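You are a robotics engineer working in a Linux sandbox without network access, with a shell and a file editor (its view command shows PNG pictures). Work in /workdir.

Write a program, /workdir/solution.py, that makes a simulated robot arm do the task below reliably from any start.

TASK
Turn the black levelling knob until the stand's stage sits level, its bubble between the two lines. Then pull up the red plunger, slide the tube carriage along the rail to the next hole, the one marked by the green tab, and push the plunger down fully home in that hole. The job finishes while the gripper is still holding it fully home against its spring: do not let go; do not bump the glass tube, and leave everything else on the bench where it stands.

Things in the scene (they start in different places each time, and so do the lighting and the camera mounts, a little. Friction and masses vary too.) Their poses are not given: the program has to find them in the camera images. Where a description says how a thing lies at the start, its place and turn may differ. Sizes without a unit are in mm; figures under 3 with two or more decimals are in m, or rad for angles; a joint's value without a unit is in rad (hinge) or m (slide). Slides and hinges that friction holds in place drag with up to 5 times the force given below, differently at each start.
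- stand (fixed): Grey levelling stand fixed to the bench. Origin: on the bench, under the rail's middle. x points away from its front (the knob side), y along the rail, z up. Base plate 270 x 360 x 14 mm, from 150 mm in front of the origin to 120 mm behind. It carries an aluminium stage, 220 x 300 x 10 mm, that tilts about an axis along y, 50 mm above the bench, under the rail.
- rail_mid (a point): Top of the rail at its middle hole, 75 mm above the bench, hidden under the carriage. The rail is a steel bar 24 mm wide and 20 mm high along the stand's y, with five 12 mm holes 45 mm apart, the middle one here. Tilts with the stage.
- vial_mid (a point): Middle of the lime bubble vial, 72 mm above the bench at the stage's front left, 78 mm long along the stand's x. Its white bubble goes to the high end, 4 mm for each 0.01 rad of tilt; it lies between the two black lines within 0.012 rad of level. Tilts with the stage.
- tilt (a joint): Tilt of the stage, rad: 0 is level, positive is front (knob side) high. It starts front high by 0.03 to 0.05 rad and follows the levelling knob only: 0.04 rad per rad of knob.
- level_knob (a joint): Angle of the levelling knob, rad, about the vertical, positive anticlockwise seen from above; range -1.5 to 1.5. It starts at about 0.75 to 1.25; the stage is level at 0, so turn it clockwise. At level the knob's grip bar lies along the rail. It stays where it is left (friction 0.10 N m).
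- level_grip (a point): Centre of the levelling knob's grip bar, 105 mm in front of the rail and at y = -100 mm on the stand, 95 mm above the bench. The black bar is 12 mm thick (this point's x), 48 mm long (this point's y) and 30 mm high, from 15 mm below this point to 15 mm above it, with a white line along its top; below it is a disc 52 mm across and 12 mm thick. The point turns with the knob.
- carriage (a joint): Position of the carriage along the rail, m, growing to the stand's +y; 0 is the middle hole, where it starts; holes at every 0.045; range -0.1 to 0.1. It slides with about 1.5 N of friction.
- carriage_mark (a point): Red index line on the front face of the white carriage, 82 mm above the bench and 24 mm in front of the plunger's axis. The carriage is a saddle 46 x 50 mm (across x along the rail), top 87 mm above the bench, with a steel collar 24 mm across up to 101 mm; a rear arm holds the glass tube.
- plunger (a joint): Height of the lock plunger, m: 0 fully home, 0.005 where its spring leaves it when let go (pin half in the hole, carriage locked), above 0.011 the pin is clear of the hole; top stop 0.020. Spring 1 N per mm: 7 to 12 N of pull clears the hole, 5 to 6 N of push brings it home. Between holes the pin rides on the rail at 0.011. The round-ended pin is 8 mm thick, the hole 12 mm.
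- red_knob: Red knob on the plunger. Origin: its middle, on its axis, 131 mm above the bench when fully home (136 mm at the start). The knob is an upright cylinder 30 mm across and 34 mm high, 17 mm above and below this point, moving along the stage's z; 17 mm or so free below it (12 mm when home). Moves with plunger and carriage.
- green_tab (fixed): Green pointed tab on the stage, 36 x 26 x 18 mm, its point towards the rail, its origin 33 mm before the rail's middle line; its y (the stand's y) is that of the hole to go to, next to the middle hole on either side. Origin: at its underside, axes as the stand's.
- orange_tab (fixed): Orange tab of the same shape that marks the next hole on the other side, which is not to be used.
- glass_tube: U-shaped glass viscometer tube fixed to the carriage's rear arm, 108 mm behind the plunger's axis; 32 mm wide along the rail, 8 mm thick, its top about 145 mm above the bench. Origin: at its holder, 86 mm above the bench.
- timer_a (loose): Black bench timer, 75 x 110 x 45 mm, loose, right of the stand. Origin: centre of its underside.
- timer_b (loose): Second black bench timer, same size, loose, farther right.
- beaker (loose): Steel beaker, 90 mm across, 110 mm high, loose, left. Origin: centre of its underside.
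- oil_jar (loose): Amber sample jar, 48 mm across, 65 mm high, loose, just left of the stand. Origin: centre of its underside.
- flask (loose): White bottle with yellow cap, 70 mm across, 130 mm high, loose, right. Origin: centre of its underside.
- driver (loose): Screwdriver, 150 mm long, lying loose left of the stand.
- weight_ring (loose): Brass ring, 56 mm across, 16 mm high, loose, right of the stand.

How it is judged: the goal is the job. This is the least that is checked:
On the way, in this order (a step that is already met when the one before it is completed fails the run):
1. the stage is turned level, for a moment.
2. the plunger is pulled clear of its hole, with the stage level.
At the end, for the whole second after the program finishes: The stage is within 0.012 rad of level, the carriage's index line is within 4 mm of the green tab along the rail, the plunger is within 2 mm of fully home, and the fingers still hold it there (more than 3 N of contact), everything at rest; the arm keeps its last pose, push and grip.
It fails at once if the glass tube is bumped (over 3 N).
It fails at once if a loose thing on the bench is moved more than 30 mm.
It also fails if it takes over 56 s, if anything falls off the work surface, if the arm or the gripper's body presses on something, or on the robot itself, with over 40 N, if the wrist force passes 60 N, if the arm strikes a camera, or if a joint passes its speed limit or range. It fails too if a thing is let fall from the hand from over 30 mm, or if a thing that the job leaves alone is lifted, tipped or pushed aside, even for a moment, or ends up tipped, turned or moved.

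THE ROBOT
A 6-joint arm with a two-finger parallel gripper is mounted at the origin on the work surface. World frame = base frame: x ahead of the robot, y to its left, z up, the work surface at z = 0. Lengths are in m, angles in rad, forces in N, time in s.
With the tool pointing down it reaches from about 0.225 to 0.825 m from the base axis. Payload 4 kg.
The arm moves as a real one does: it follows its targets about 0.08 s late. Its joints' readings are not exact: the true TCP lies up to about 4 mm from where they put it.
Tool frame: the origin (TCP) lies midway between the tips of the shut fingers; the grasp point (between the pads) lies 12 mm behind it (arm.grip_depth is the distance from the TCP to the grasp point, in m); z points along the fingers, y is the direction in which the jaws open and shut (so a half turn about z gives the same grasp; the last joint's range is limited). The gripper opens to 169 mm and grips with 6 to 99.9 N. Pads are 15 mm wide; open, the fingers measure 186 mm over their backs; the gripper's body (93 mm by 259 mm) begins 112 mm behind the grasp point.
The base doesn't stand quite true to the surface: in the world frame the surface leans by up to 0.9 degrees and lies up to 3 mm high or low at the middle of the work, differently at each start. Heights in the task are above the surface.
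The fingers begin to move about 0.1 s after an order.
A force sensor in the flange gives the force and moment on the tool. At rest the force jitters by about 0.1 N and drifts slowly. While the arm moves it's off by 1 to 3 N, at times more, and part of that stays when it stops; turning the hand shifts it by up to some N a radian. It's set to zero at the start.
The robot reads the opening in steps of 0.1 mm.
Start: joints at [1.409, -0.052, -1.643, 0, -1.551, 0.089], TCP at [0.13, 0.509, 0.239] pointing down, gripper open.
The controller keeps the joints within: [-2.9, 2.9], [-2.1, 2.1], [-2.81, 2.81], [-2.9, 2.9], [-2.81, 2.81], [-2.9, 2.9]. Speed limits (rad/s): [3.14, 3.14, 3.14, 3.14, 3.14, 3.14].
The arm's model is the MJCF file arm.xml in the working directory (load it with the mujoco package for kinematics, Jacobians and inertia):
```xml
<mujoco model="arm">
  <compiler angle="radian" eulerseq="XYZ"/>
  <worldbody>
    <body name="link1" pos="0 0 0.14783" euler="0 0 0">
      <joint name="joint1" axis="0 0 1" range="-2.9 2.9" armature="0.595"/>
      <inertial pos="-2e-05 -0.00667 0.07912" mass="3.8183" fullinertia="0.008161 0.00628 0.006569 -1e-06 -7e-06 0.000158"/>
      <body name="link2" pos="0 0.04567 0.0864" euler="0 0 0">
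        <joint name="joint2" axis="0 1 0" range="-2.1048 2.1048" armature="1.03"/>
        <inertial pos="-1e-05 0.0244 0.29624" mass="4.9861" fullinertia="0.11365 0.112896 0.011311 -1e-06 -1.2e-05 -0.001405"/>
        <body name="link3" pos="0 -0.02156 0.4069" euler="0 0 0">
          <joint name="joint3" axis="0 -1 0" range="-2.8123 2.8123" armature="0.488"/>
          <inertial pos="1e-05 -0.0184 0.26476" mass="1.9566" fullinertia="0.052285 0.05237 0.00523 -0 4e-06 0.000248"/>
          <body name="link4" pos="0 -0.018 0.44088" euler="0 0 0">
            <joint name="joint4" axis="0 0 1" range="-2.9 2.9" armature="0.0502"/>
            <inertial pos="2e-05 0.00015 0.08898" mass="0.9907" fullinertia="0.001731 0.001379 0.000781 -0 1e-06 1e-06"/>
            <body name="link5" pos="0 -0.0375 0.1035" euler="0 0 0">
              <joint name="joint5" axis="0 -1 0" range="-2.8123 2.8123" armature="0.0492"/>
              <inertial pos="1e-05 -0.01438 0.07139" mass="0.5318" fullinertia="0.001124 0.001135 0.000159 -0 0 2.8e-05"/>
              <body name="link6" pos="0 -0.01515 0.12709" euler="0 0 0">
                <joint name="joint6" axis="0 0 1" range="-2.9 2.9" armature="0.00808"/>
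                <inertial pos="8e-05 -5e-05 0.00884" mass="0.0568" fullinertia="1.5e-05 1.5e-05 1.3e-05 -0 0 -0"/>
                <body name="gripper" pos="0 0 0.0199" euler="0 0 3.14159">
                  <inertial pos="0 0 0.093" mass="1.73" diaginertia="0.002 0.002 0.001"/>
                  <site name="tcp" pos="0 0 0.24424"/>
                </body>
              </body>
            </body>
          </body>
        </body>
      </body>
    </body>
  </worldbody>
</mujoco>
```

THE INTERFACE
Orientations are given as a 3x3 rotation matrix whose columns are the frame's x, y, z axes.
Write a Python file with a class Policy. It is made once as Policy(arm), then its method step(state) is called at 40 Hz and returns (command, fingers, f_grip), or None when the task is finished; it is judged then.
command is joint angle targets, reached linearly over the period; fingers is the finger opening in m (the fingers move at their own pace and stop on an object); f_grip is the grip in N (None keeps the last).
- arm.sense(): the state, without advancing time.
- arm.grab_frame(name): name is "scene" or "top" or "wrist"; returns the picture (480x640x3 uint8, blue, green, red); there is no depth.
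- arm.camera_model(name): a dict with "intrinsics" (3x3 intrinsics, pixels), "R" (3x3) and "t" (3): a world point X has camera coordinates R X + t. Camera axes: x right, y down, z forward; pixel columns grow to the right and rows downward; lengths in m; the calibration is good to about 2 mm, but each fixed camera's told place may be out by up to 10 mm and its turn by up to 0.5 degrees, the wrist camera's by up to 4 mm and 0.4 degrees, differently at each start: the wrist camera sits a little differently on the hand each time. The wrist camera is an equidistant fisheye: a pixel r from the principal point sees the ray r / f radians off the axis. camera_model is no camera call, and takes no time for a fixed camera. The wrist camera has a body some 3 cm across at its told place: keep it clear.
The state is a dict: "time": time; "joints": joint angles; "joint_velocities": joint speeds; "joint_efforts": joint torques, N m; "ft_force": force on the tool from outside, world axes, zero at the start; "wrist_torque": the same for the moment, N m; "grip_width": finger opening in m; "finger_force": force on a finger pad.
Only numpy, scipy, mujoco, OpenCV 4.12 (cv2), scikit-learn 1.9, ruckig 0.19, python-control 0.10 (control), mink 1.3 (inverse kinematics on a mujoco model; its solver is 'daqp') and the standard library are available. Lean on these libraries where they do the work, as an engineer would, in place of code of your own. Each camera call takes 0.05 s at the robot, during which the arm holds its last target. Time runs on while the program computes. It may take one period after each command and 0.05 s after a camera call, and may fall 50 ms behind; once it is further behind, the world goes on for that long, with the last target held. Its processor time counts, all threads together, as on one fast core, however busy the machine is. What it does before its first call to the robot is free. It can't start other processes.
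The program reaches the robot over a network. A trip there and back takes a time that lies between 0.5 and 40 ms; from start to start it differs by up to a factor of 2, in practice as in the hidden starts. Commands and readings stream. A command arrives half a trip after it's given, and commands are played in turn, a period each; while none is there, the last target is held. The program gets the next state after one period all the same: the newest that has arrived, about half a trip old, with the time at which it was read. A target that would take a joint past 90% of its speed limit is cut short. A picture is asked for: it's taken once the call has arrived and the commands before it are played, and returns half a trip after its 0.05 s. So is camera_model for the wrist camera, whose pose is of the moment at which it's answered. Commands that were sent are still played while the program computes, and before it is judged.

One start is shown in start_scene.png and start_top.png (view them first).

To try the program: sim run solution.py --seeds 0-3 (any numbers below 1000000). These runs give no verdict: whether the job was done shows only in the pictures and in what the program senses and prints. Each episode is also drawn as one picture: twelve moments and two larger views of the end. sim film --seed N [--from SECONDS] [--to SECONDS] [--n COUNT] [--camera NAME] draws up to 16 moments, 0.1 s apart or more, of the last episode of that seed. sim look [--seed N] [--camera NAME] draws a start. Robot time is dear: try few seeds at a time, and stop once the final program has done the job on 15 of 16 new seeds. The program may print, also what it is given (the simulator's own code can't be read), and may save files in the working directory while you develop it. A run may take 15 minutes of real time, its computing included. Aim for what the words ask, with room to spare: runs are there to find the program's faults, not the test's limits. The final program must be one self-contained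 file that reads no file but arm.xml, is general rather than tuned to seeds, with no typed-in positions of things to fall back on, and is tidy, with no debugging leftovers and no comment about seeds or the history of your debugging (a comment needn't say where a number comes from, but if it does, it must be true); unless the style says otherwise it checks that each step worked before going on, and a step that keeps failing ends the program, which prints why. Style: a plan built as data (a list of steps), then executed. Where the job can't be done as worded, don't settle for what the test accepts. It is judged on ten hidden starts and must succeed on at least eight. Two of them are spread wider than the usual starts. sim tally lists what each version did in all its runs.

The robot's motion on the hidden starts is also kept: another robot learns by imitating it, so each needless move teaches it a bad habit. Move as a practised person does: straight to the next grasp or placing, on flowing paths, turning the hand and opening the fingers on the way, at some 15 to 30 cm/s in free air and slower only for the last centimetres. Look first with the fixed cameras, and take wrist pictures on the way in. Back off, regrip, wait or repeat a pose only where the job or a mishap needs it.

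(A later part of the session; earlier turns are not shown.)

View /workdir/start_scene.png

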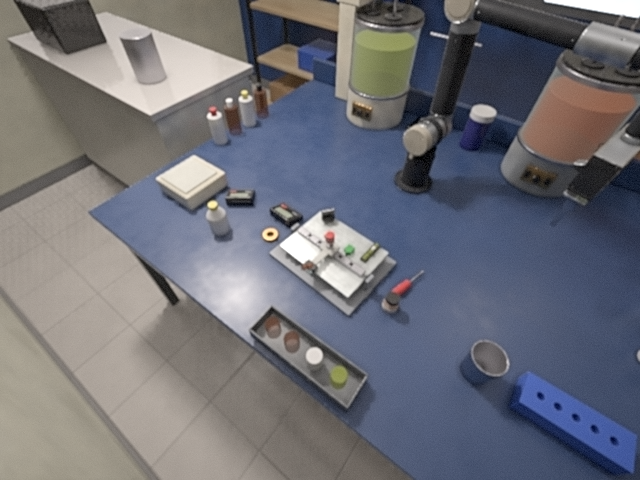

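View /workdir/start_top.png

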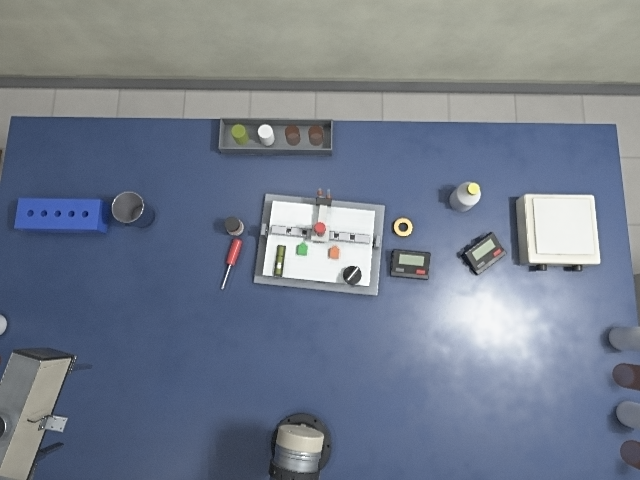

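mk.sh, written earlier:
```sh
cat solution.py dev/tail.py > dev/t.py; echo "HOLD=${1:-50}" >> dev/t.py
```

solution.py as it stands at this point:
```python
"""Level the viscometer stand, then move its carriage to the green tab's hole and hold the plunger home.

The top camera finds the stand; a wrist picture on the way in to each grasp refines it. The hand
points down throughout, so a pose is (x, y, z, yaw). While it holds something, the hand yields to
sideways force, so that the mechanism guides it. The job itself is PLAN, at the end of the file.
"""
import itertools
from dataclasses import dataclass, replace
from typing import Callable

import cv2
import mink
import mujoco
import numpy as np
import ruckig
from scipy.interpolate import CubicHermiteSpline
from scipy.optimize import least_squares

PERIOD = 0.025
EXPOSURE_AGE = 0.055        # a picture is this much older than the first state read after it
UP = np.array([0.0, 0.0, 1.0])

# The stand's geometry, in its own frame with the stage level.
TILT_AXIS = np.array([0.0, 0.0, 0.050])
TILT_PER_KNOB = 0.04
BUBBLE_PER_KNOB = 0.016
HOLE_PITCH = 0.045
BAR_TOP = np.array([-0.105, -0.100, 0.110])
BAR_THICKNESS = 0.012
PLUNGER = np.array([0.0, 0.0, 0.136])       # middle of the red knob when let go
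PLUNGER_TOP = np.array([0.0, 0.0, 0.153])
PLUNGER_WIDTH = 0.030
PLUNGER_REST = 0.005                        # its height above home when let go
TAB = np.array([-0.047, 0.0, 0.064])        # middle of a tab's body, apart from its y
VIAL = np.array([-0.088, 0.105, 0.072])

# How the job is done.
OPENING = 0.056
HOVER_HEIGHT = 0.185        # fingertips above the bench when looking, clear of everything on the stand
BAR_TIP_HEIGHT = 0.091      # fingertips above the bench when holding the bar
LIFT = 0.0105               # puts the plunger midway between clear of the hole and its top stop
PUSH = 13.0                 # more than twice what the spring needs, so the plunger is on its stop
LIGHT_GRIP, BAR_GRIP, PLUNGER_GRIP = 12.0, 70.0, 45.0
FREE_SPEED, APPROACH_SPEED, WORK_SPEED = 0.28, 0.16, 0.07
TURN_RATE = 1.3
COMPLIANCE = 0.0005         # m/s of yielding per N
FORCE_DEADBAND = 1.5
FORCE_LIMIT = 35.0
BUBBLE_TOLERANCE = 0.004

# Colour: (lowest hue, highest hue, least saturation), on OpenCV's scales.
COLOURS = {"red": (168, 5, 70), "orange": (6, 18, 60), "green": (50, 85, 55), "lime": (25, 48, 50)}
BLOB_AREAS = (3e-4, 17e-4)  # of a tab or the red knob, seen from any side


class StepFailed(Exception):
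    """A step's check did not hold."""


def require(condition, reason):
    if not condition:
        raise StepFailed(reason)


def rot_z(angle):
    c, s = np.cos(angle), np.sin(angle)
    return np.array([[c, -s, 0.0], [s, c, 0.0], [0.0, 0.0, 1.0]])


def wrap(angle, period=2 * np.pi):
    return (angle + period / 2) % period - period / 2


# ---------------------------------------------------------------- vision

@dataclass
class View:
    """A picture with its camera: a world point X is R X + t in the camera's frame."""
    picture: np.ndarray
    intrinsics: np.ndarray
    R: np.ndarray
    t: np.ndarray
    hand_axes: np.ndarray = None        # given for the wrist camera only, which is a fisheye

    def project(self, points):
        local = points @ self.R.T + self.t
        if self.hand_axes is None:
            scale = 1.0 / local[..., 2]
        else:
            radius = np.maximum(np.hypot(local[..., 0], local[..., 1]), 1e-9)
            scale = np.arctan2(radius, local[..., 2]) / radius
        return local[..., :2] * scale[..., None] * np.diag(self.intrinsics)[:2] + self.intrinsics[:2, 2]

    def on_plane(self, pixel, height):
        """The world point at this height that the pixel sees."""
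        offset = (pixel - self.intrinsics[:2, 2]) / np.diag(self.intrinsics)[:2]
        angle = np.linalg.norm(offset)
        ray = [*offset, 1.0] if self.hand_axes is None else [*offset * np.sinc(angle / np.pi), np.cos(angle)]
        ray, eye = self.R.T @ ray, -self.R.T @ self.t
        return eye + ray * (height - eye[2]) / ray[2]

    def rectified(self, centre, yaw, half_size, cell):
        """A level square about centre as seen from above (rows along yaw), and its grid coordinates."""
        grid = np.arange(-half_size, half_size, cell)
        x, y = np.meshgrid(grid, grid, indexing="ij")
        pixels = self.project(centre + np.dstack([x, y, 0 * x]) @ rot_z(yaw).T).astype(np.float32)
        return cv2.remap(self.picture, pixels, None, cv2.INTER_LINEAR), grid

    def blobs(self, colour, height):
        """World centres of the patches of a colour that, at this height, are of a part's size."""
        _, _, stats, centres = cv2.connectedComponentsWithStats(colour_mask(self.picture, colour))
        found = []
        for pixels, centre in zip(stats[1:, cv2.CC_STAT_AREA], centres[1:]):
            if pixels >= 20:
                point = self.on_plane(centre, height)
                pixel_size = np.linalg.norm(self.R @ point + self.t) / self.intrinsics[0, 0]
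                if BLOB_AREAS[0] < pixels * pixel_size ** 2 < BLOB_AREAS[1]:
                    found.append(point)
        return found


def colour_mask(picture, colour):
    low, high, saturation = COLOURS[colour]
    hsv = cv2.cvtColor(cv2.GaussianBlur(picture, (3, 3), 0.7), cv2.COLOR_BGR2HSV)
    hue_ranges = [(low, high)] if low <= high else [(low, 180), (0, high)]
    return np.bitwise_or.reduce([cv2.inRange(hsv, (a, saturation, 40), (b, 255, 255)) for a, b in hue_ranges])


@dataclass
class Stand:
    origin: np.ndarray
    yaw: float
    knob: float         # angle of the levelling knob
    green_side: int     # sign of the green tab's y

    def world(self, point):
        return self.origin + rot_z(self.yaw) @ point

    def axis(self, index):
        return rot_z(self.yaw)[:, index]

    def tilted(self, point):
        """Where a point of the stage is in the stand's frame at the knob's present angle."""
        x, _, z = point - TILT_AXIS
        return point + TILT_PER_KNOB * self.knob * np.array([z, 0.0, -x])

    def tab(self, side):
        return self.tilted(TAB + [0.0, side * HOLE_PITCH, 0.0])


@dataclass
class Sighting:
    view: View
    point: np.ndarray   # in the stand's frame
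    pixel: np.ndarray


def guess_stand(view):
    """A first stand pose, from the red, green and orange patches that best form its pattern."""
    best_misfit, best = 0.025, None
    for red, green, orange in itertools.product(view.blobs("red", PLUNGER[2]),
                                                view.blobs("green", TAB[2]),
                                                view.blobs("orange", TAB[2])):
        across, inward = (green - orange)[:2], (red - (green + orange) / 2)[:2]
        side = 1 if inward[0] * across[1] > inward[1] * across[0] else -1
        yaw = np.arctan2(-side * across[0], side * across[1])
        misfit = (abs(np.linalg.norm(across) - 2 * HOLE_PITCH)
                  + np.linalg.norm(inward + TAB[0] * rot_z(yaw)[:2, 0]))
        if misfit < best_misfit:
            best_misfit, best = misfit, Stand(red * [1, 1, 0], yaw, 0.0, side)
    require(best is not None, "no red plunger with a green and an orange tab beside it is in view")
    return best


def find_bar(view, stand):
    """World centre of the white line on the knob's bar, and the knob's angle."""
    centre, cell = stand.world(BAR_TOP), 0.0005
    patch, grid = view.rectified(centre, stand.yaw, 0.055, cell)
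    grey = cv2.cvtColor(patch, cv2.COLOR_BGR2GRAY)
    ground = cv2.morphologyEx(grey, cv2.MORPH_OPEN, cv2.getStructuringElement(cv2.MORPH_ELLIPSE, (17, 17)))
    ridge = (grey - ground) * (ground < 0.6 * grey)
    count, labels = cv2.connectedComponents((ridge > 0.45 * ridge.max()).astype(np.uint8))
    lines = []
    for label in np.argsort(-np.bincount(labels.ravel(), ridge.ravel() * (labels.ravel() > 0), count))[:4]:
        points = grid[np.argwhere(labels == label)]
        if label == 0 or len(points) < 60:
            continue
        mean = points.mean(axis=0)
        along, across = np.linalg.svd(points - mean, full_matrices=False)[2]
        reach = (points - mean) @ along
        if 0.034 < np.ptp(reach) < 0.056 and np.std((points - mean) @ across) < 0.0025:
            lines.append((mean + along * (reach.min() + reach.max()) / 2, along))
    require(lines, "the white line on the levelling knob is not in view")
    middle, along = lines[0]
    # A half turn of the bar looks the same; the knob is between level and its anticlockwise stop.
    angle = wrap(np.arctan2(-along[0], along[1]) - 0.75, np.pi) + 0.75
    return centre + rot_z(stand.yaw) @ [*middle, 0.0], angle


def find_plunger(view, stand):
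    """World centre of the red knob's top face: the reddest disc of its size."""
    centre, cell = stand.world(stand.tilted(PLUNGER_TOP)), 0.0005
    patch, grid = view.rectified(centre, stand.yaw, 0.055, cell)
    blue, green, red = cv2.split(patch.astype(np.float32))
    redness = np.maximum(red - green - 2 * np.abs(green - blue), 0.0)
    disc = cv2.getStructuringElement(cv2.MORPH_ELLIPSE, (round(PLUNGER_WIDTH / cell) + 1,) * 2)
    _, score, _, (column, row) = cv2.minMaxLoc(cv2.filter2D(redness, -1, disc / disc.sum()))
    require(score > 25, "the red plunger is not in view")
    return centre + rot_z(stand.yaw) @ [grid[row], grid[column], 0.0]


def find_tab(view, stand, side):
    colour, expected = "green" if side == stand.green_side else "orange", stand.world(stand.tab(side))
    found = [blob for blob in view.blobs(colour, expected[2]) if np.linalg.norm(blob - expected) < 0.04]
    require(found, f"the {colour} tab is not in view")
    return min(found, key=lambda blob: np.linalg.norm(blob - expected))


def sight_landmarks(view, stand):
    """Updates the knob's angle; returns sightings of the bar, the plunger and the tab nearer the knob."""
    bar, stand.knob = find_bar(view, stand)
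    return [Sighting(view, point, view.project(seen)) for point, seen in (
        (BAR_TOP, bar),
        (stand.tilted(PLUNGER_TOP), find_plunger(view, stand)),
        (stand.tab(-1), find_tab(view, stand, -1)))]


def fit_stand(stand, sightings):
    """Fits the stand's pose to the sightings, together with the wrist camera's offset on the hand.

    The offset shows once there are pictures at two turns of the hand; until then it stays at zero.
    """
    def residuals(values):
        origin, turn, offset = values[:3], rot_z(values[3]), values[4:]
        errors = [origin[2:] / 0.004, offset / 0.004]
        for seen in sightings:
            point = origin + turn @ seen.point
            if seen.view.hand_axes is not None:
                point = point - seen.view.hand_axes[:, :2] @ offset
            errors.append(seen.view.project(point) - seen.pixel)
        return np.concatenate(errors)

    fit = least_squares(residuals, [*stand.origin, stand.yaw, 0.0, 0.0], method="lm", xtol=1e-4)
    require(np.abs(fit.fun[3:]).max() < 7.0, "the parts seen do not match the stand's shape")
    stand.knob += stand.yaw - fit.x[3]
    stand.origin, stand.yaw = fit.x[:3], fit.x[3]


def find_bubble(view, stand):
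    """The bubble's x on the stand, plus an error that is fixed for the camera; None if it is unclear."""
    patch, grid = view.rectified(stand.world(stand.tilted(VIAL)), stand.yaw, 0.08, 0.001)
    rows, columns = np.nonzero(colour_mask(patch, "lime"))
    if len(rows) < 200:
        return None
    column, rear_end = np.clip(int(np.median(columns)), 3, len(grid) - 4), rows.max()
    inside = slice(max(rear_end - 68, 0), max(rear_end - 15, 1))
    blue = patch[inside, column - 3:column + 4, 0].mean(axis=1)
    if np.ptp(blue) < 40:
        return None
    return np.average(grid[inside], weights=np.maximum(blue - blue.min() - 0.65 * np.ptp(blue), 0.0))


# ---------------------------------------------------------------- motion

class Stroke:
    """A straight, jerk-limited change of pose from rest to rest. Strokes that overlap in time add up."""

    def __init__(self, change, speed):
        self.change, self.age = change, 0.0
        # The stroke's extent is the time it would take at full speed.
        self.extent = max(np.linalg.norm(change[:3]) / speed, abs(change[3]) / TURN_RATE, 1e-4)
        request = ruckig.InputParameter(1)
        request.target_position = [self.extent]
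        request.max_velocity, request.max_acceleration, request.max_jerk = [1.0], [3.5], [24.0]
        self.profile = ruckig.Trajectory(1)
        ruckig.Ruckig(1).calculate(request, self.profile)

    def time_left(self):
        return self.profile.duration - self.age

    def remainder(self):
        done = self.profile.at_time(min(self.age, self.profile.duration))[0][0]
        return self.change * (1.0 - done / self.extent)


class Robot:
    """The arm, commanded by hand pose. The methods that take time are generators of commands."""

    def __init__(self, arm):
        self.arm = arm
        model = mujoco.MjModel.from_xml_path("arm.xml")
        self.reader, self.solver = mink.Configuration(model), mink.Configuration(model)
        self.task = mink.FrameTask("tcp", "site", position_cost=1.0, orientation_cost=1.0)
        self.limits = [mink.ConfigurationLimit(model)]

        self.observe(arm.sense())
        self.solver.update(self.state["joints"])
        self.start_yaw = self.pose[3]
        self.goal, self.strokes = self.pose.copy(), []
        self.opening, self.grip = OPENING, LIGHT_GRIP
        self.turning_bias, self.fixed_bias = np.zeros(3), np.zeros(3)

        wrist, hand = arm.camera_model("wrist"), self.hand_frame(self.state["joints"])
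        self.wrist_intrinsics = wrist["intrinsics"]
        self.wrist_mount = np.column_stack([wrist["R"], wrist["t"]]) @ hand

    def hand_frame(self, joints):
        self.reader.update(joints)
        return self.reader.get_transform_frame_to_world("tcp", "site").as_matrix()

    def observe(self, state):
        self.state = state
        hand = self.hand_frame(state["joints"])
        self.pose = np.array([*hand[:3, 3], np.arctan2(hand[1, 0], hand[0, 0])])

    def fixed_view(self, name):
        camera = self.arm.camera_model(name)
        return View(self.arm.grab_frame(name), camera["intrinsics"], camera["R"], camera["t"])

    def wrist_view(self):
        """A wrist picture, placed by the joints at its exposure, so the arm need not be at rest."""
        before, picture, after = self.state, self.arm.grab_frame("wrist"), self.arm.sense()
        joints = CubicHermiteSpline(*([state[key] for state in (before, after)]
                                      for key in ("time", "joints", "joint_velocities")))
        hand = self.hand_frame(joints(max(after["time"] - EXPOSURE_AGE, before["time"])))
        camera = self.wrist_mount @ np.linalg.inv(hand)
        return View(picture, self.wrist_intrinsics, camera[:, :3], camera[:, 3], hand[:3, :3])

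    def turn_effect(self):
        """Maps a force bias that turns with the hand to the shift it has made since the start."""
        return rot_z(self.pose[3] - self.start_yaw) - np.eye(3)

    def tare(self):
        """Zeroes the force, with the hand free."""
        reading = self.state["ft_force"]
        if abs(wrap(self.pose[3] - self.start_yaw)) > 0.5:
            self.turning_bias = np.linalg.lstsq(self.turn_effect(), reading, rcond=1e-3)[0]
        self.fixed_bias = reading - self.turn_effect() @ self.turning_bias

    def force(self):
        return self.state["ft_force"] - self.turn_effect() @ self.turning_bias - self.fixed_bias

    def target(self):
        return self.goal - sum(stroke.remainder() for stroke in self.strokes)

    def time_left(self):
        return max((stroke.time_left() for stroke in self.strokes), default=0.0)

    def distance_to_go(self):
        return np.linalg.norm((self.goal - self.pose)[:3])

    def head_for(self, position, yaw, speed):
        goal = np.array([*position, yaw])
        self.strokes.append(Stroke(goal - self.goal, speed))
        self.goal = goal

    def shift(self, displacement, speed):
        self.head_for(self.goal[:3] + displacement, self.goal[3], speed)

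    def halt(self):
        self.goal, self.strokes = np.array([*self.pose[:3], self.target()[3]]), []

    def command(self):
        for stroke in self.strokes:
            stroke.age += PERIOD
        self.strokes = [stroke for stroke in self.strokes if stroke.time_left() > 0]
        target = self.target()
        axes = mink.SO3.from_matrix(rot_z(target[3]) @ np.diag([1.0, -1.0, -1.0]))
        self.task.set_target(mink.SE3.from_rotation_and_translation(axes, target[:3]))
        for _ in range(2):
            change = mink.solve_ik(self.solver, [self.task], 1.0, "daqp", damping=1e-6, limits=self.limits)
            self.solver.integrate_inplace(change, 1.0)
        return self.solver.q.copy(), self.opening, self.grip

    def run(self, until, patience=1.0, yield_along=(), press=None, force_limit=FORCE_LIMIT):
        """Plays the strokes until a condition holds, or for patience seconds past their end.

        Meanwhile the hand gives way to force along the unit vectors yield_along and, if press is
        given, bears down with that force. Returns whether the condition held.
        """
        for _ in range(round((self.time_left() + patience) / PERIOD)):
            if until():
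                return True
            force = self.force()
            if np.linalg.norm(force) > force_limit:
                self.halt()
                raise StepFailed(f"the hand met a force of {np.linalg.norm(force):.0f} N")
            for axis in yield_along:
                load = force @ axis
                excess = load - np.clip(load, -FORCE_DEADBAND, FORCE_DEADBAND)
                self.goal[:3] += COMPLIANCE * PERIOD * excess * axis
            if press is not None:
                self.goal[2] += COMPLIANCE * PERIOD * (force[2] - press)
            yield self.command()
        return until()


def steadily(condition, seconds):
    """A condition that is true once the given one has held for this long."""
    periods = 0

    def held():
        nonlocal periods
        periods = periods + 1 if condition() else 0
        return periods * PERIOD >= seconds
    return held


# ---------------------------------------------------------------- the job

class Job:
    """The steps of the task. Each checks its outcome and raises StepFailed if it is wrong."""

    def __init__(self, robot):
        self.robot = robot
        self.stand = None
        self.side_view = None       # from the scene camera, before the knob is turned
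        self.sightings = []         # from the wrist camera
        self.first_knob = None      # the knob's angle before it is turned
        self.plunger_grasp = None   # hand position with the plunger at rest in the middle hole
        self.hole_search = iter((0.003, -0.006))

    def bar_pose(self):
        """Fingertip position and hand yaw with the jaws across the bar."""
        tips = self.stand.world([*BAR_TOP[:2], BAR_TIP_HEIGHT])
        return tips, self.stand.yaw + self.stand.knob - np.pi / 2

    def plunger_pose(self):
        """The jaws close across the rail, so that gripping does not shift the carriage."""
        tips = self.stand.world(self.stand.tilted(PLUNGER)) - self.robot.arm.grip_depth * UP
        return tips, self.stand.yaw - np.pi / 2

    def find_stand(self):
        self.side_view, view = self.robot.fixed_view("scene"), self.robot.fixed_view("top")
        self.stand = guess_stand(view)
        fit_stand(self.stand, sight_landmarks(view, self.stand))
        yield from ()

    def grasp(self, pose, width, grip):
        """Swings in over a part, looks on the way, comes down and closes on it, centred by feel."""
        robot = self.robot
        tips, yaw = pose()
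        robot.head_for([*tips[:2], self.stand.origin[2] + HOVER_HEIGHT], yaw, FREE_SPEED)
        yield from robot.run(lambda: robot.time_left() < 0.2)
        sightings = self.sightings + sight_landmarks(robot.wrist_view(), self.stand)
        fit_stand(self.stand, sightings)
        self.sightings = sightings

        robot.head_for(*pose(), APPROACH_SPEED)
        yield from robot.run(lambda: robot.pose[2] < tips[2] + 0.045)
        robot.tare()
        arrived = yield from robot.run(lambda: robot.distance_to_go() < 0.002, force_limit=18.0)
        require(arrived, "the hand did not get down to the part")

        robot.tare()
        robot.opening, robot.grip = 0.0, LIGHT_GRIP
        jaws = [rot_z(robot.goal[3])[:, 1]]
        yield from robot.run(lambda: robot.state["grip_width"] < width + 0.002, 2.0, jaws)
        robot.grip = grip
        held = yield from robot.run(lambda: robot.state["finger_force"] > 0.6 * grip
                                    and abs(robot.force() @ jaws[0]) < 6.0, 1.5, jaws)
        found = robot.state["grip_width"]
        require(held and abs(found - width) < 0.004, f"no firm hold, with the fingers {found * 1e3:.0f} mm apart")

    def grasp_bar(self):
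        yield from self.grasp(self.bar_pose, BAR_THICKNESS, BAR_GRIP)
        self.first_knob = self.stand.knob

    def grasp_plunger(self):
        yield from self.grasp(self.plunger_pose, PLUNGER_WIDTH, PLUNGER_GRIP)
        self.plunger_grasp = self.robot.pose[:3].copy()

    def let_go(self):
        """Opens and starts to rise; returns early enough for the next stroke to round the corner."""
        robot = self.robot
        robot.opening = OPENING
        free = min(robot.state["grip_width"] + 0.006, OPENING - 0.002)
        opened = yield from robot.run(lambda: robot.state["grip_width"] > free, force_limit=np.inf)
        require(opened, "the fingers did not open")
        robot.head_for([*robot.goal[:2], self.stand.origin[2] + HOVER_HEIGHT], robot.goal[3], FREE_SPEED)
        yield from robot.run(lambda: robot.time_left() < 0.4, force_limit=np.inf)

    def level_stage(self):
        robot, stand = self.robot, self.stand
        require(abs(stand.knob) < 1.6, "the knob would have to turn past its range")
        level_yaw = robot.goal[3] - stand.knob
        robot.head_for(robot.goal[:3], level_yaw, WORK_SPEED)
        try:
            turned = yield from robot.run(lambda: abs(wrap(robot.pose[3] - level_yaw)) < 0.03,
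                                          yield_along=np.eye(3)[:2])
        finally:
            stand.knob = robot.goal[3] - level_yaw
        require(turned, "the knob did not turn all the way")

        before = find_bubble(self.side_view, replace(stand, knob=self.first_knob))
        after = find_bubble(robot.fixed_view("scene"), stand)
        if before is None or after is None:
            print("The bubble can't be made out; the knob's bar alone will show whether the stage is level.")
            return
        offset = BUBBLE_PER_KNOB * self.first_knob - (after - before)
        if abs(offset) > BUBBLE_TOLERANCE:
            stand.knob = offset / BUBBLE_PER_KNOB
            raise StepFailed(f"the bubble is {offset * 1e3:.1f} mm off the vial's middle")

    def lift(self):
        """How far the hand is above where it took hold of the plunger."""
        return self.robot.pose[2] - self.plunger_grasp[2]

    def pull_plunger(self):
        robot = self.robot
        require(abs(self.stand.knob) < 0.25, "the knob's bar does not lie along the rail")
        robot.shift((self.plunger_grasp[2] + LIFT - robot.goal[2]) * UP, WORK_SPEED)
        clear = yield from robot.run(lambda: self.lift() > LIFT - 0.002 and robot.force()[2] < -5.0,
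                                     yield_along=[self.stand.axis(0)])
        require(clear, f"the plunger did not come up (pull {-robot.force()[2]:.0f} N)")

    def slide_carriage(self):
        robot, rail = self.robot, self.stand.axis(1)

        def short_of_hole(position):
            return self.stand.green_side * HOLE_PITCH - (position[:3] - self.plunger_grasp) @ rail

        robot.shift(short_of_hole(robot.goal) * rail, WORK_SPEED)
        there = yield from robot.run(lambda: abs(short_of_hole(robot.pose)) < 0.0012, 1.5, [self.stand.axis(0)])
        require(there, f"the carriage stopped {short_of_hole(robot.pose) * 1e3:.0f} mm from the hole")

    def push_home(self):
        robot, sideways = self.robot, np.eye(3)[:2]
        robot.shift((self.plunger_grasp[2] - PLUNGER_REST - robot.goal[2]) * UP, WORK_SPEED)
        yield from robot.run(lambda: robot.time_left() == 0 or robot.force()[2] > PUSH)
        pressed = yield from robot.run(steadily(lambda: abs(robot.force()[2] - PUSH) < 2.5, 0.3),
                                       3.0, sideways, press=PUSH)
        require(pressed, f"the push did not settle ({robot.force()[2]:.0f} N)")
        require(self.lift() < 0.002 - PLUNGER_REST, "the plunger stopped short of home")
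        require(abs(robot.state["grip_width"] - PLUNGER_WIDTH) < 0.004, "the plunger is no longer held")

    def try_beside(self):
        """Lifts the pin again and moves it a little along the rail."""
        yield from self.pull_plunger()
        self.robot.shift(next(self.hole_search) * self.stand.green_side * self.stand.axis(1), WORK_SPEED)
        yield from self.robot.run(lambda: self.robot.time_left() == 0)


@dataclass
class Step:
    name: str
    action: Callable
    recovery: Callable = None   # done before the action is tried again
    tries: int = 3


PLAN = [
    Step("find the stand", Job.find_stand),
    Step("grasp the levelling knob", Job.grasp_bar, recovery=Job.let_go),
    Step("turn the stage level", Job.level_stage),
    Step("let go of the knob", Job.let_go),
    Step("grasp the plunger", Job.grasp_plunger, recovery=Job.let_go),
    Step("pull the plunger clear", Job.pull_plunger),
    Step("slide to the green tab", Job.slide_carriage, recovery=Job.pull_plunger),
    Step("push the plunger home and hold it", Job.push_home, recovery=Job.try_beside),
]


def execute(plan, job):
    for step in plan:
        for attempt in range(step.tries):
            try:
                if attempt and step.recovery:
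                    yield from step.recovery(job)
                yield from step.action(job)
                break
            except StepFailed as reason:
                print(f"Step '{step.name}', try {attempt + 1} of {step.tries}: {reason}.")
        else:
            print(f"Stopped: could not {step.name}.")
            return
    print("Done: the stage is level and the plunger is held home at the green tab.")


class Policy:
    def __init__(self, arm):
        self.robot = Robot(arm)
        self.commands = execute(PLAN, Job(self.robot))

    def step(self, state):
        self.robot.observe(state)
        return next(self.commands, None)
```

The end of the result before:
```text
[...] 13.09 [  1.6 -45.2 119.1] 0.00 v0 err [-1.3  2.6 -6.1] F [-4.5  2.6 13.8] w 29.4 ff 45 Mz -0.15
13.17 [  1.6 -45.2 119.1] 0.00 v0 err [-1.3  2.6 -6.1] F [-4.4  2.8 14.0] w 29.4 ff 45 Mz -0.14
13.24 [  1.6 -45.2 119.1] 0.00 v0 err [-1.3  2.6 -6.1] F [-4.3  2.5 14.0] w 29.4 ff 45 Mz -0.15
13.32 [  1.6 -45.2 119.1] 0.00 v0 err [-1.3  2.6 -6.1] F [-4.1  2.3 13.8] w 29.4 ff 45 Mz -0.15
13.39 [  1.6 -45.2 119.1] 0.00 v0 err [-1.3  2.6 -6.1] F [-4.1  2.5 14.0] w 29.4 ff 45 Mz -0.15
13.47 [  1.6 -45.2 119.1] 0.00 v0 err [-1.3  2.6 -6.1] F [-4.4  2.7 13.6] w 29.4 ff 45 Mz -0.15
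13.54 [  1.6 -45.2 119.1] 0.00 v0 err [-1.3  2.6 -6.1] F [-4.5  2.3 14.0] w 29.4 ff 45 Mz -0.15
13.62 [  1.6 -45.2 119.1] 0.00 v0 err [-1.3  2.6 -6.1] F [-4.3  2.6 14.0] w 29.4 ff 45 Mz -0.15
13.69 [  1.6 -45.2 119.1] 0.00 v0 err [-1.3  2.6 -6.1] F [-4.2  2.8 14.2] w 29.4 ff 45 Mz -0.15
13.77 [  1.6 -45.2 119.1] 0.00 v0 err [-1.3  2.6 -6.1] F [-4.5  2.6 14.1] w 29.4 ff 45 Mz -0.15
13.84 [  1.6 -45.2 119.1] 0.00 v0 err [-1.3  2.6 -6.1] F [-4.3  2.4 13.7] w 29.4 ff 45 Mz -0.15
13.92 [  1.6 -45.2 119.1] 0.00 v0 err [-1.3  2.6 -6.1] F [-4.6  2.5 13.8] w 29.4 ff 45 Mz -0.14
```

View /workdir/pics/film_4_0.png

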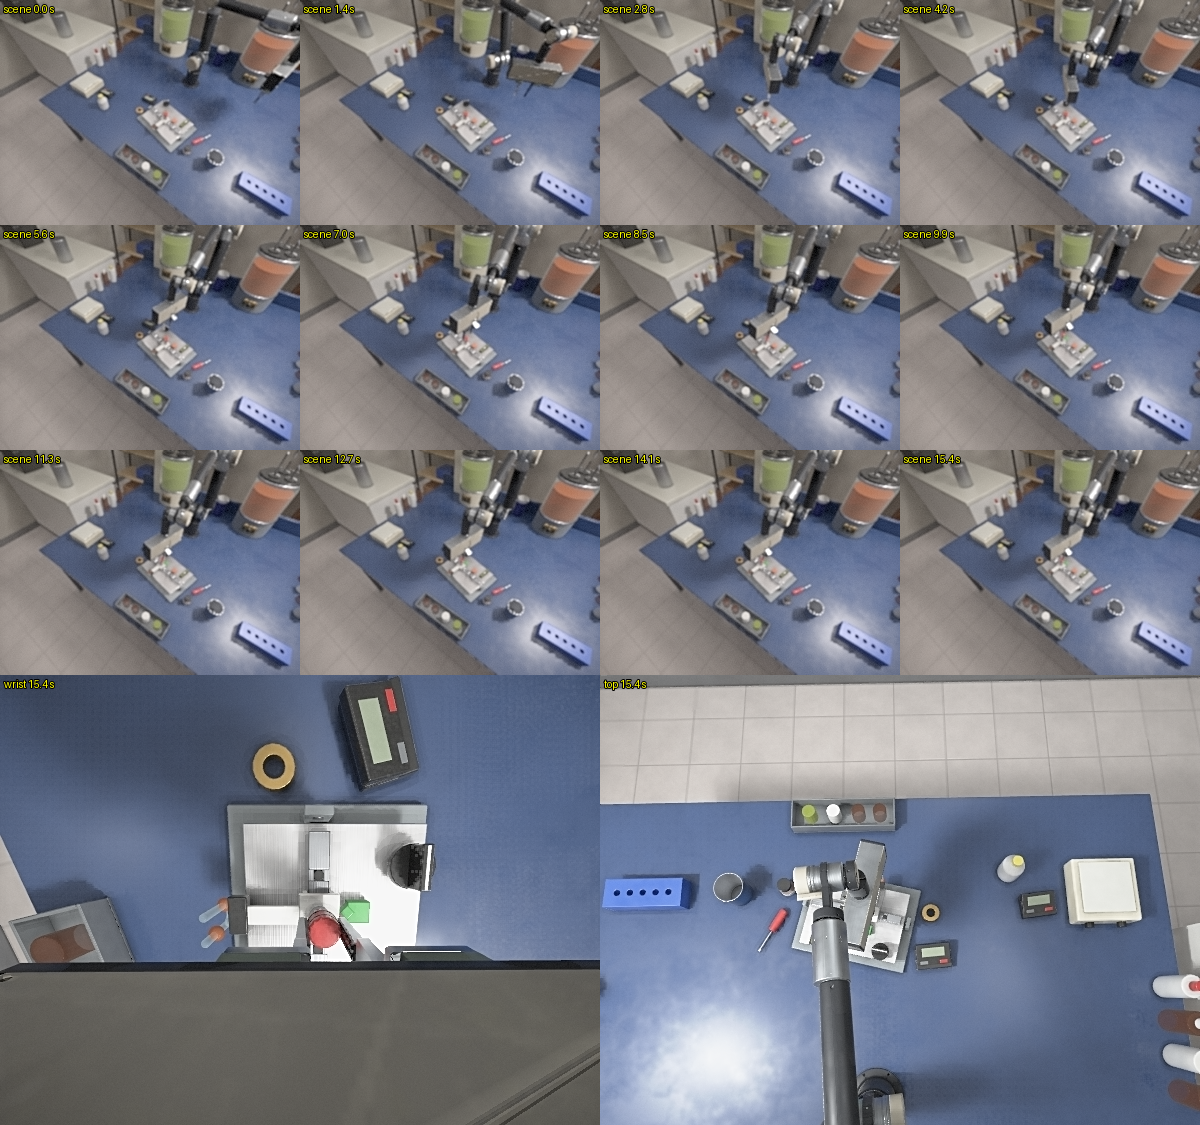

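```bash
cd /workdir; python - <<'E'
s=open('solution.py').read()
def rep(a,b):
    global s
    assert s.count(a)==1,a
    s=s.replace(a,b)
rep('''        yield from robot.run(lambda: robot.time_left() < 0.2)
        sightings''','''        yield from robot.run(lambda: robot.time_left() < 0.4)
        robot.head_for(tips, yaw, APPROACH_SPEED)
        yield from robot.run(steadily(lambda: True, 0.3))
        sightings''')
rep('''        robot.head_for(*pose(), APPROACH_SPEED)
        yield from robot.run(lambda: robot.pose[2] < tips[2] + 0.045)''','''        tips, yaw = pose()
        robot.head_for(tips, yaw, FREE_SPEED)
        yield from robot.run(lambda: robot.pose[2] < tips[2] + 0.045)''')
rep("steadily(lambda: True, 0.3)","lambda: descent.age > 0.25")
rep("        robot.head_for(tips, yaw, APPROACH_SPEED)","        descent = robot.head_for(tips, yaw, APPROACH_SPEED)")
rep('''        self.goal = goal

''','''        self.goal = goal
        return self.strokes[-1]

''')
rep("robot.time_left() < 0.4, force_limit","robot.time_left() < 0.52, force_limit")
rep("HOVER_HEIGHT = 0.185        # fingertips above the bench when looking, clear of everything on the stand","HOVER_HEIGHT = 0.195        # fingertips above the bench when travelling, clear of the whole stand")
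rep("robot.distance_to_go() < 0.002, force_limit","robot.distance_to_go() < 0.003, force_limit")
rep("yield_along=(), press=None,","yield_along=(), drift=None,")
rep('''and, if press is
        given, bears down with that force. Returns whether the condition held.''','''and moves at the
        extra velocity drift(), if given. Returns whether the condition held.''')
rep('''            if press is not None:
                self.goal[2] += COMPLIANCE * PERIOD * (force[2] - press)''','''            if drift is not None:
                self.goal[:3] += PERIOD * drift()''')
rep("PUSH = 13.0 ","SAG = 0.0035                # the arm's joint friction leaves it about this short on a slow pull\nPUSH = 13.0 ")
a=s.index("        robot.shift((self.plunger_grasp[2] + LIFT");b=s.index("        require(self.lift() < 0.002")
s=s[:a]+'''        robot.shift((self.plunger_grasp[2] + LIFT + SAG - robot.goal[2]) * UP, APPROACH_SPEED)
        clear = yield from robot.run(lambda: self.lift() > LIFT - 0.0025 and robot.force()[2] < -4.0,
                                     1.5, [self.stand.axis(0)])
        require(clear, f"the plunger did not come up (pull {-robot.force()[2]:.0f} N)")

    def slide_carriage(self):
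        robot, rail = self.robot, self.stand.axis(1)

        def short_of_hole(position):
            return self.stand.green_side * HOLE_PITCH - (position[:3] - self.plunger_grasp) @ rail

        settle = self.plunger_grasp[2] + LIFT - robot.goal[2]
        robot.shift(short_of_hole(robot.goal) * rail + settle * UP, WORK_SPEED)
        there = yield from robot.run(lambda: abs(short_of_hole(robot.pose)) < 0.002, 1.5, [self.stand.axis(0)])
        require(there, f"the carriage stopped {abs(short_of_hole(robot.pose)) * 1e3:.0f} mm from the hole")

    def push_home(self):
        robot = self.robot

        def sinking():
            """Briskly while home is far and nothing resists, then by force alone."""
            lacking = PUSH - robot.force()[2]
            above_home = max(self.lift() + PLUNGER_REST, 0.0) if lacking > 3.0 else 0.0
            return -(2.0 * above_home + COMPLIANCE * lacking) * UP

        pressed = yield from robot.run(steadily(lambda: abs(robot.force()[2] - PUSH) < 2.5, 0.3),
                                       4.0, np.eye(3)[:2], sinking)
        require(pressed, f"the push did not settle ({robot.force()[2]:.0f} N)")
'''+s[b:]
rep("0.28, 0.16, 0.07","0.28, 0.16, 0.09")
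open('solution.py','w').write(s)
E
sh dev/mk.sh; sim run dev/t.py --seeds 5-6
```

```bash
cd /workdir; mkdir -p dev/looks; for s in $(seq 100 159); do p=$(sim look --seed $s --camera top | awk '{print $2}'); mv $p dev/looks/$s.png; done
cat > dev/looks.py <<'E'
import sys,pickle,glob;sys.path.insert(0,'.')
from solution import *
c=pickle.load(open('dev/p0.pkl','rb'))['top'][1];T=[]
for f in sorted(glob.glob('dev/looks/*.png')):
    v=View(cv2.imread(f),c['intrinsics'],c['R'],c['t'])
    try:
        s=guess_stand(v);g=sight_landmarks(v,s);fit_stand(s,g)
        print(f,s.origin.round(3),round(s.yaw,2),round(s.knob,2),s.green_side,max(np.abs(v.project(s.world(x.point))-x.pixel).max() for x in g).round(1))
        T.append(v.rectified(s.world(np.array([-.03,0,.07])),s.yaw+np.pi,.19,.002)[0])
    except StepFailed as e: print(f,'FAIL',e);T.append(v.picture[160:350,200:390])
cv2.imwrite('/tmp/a.png',np.vstack([np.hstack(T[i:i+10]) for i in range(0,60,10)]))
E
python dev/looks.py
```

View /tmp/a.png

```text
seed 5: ran (16.77 s)
  peaks (forces smoothed over 0.04 s; joint_speed as a share of its limit): {'wrist_N': 11.93, 'joint_speed': 0.42}
  printed:
    fit [ 5.942e-01  1.510e-01 -3.000e-04 -1.170e-01  0.000e+00 -0.000e+00] maxres 0.5
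    0.01 find the stand: local [-503.7  300.8  237.5] F [-0.2 -0.2 -0.1] w 0.1691 knob 1.16
    fit [ 0.5979  0.1489 -0.0017 -0.1147 -0.      0.    ] maxres 0.8
    3.71 grasp the levelling knob: local [-104.2  -98.6   91.2] F [1.4 2.6 1.7] w 0.0117 knob 1.152
    bubble off mm 1.6 knob0 1.152
    4.96 turn the stage level: local [-105.6  -99.5   91.2] F [-0.8  3.   3.9] w 0.0117 knob 0.0
    5.50 let go of the knob: local [-108.2 -101.3   98.7] F [ 0.2  0.3 -2.5] w 0.0558 knob 0.0
    fit [ 0.5962  0.1516 -0.002  -0.1181 -0.0029 -0.0016] maxres 0.9
    7.22 grasp the plunger: local [  0.9  -0.2 124.6] F [-0.1  0.8  2.3] w 0.0294 knob 0.009
    7.69 pull the plunger clear: local [  0.8  -0.2 133. ] F [ 5.7  1.4 -7.4] w 0.0294 knob 0.009
    Step 'slide to the green tab', try 1 of 3: the carriage stopped 8 mm from the hole.
    Step 'slide to the green tab', try 2 of 3: the carriage stopped 8 mm from the hole.
    Step 'slide to the green tab', try 3 of 3: the carriage stopped 8 mm from the hole.
    Stopped: could not slide to the green tab.
    dev/r_5962.pkl end F [-0.3 -5.5 -6.9] lift 8.7 side 1
seed 6: ran (8.47 s)
  peaks (forces smoothed over 0.04 s; joint_speed as a share of its limit): {'wrist_N': 9.32, 'joint_speed': 0.42}
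  printed:
    fit [ 5.17e-01 -8.82e-02  1.00e-04 -6.18e-02  0.00e+00  0.00e+00] maxres 0.3
    0.02 find the stand: local [-425.   571.8  235.8] F [-0.2 -0.1 -0.2] w 0.1691 knob 1.204
    fit [ 0.5193 -0.0875  0.0034 -0.0674  0.     -0.    ] maxres 1.0
    4.38 grasp the levelling knob: local [-104.5  -98.9   91.1] F [0.7 2.5 3.7] w 0.0117 knob 1.197
    bubble off mm 34.0 knob0 1.197
    Step 'turn the stage level', try 1 of 3: the bubble is 34.0 mm off the vial's middle.
    Step 'turn the stage level', try 2 of 3: the knob would have to turn past its range.
    Step 'turn the stage level', try 3 of 3: the knob would have to turn past its range.
    Stopped: could not turn the stage level.
    dev/r_5193.pkl end F [1.3 3.5 5.3] lift None side 1
seed 5 drawn, picture: /workdir/pics/film_6_5.png
seed 6 drawn, picture: /workdir/pics/film_6_6.png
2 run
```

```text
dev/looks/100.png [ 0.6   -0.076 -0.001] -0.23 0.92 1 1.0
dev/looks/101.png [ 0.552 -0.116  0.   ] 0.01 0.79 -1 0.6
dev/looks/102.png [ 0.552  0.031 -0.001] -0.1 0.84 -1 0.9
dev/looks/103.png [ 0.579 -0.129 -0.   ] 0.17 1.24 1 0.9
dev/looks/104.png [ 0.599  0.    -0.   ] -0.22 0.95 1 0.8
dev/looks/105.png [ 0.582 -0.027 -0.   ] -0.06 0.84 -1 0.4
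dev/looks/106.png [ 0.605 -0.097 -0.001] -0.08 1.09 1 0.8
dev/looks/107.png [ 0.593 -0.06  -0.001] 0.11 0.83 -1 1.1
dev/looks/108.png [ 0.592 -0.098 -0.   ] -0.15 1.06 -1 0.4
dev/looks/109.png [ 0.541  0.125 -0.   ] -0.01 0.87 1 0.6
dev/looks/110.png [ 0.601  0.026 -0.   ] -0.04 1.23 1 0.6
dev/looks/111.png [ 0.588 -0.121 -0.001] 0.07 1.15 1 0.9
dev/looks/112.png [ 0.579  0.065 -0.   ] -0.32 1.23 1 0.7
dev/looks/113.png [ 0.591 -0.065 -0.001] -0.03 0.9 -1 1.0
dev/looks/114.png [ 0.54  -0.071 -0.   ] 0.06 1.17 1 0.6
dev/looks/115.png [ 0.618 -0.053 -0.   ] 0.12 1.03 -1 0.1
dev/looks/116.png [ 0.527  0.114 -0.   ] 0.22 1.01 -1 0.8
dev/looks/117.png [ 0.56  -0.114 -0.   ] -0.07 1.25 -1 0.3
dev/looks/118.png [ 0.57   0.015 -0.   ] -0.14 0.79 -1 0.8
dev/looks/119.png [ 0.557  0.077 -0.   ] -0.2 1.04 1 0.6
dev/looks/120.png [ 0.615 -0.123 -0.001] 0.14 0.84 1 0.8
dev/looks/121.png [ 0.514  0.025 -0.   ] 0.04 1.0 -1 0.5
dev/looks/122.png FAIL no red plunger with a green and an orange tab beside it is in view
dev/looks/123.png [ 0.582 -0.097 -0.001] -0.14 1.05 -1 1.2
dev/looks/124.png [ 0.547  0.022 -0.   ] 0.11 1.18 1 0.4
dev/looks/125.png [ 0.64   0.072 -0.   ] -0.16 1.22 -1 0.7
dev/looks/126.png [ 0.57   0.085 -0.001] 0.23 0.93 1 0.8
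dev/looks/127.png [ 0.594 -0.106 -0.   ] 0.23 1.03 1 0.5
dev/looks/128.png [ 0.568  0.021 -0.001] 0.22 1.12 -1 1.1
dev/looks/129.png [ 0.52  -0.074 -0.   ] 0.14 1.2 -1 0.7
dev/looks/130.png [ 0.544 -0.042 -0.001] -0.08 1.14 1 0.9
dev/looks/131.png [ 0.565 -0.089 -0.001] -0.32 1.19 1 0.9
dev/looks/132.png [ 0.552 -0.05  -0.   ] 0.2 1.0 1 0.4
dev/looks/133.png [ 0.53  -0.101 -0.001] -0.1 0.9 -1 0.8
dev/looks/134.png [ 0.543 -0.053 -0.   ] 0.2 0.85 1 0.6
dev/looks/135.png [ 0.584 -0.157 -0.   ] 0.25 1.08 1 0.5
dev/looks/136.png [ 0.567 -0.007 -0.   ] -0.08 0.86 -1 1.0
dev/looks/137.png [ 0.539 -0.087 -0.001] 0.06 1.01 1 0.9
dev/looks/138.png [ 0.543 -0.052 -0.001] 0.22 1.15 -1 0.5
dev/looks/139.png [ 0.572  0.119 -0.001] -0.27 0.87 -1 1.0
dev/looks/140.png [ 0.558  0.142 -0.   ] -0.16 0.86 1 0.9
dev/looks/141.png [ 0.592  0.023 -0.   ] -0.29 0.84 -1 0.4
dev/looks/142.png [ 0.592  0.026 -0.   ] -0.17 1.11 1 0.6
dev/looks/143.png [ 0.589 -0.023 -0.   ] 0.07 0.95 -1 0.6
dev/looks/144.png [ 0.606 -0.074 -0.   ] -0.11 0.9 -1 0.6
dev/looks/145.png [ 0.478 -0.163  0.   ] -0.2 1.06 -1 0.1
dev/looks/146.png [ 0.525 -0.049 -0.   ] 0.01 0.76 -1 0.3
dev/looks/147.png [ 0.601  0.081 -0.001] 0.01 0.87 1 0.7
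dev/looks/148.png [ 0.59   0.066 -0.001] 0.05 0.78 -1 0.7
dev/looks/149.png [ 0.529 -0.07  -0.   ] 0.04 1.15 -1 0.5
dev/looks/150.png [ 0.584  0.063 -0.   ] -0.13 1.04 1 0.5
dev/looks/151.png [ 0.579 -0.149 -0.001] 0.04 1.14 1 1.1
dev/looks/152.png [ 0.579  0.02  -0.001] 0.02 1.07 1 0.7
dev/looks/153.png [ 0.564  0.074 -0.001] 0.22 0.92 -1 1.0
dev/looks/154.png [ 0.59  -0.046 -0.   ] -0.14 1.04 -1 0.5
dev/looks/155.png [ 0.577  0.107 -0.   ] 0.1 1.13 -1 0.3
dev/looks/156.png [ 0.529 -0.207 -0.001] -0.21 1.02 -1 0.6
dev/looks/157.png [ 0.563 -0.046 -0.001] -0.07 0.85 -1 0.7
dev/looks/158.png [ 0.585  0.091 -0.   ] -0.02 1.08 -1 0.4
dev/looks/159.png [ 0.558 -0.105 -0.001] -0.22 0.95 -1 0.9
```

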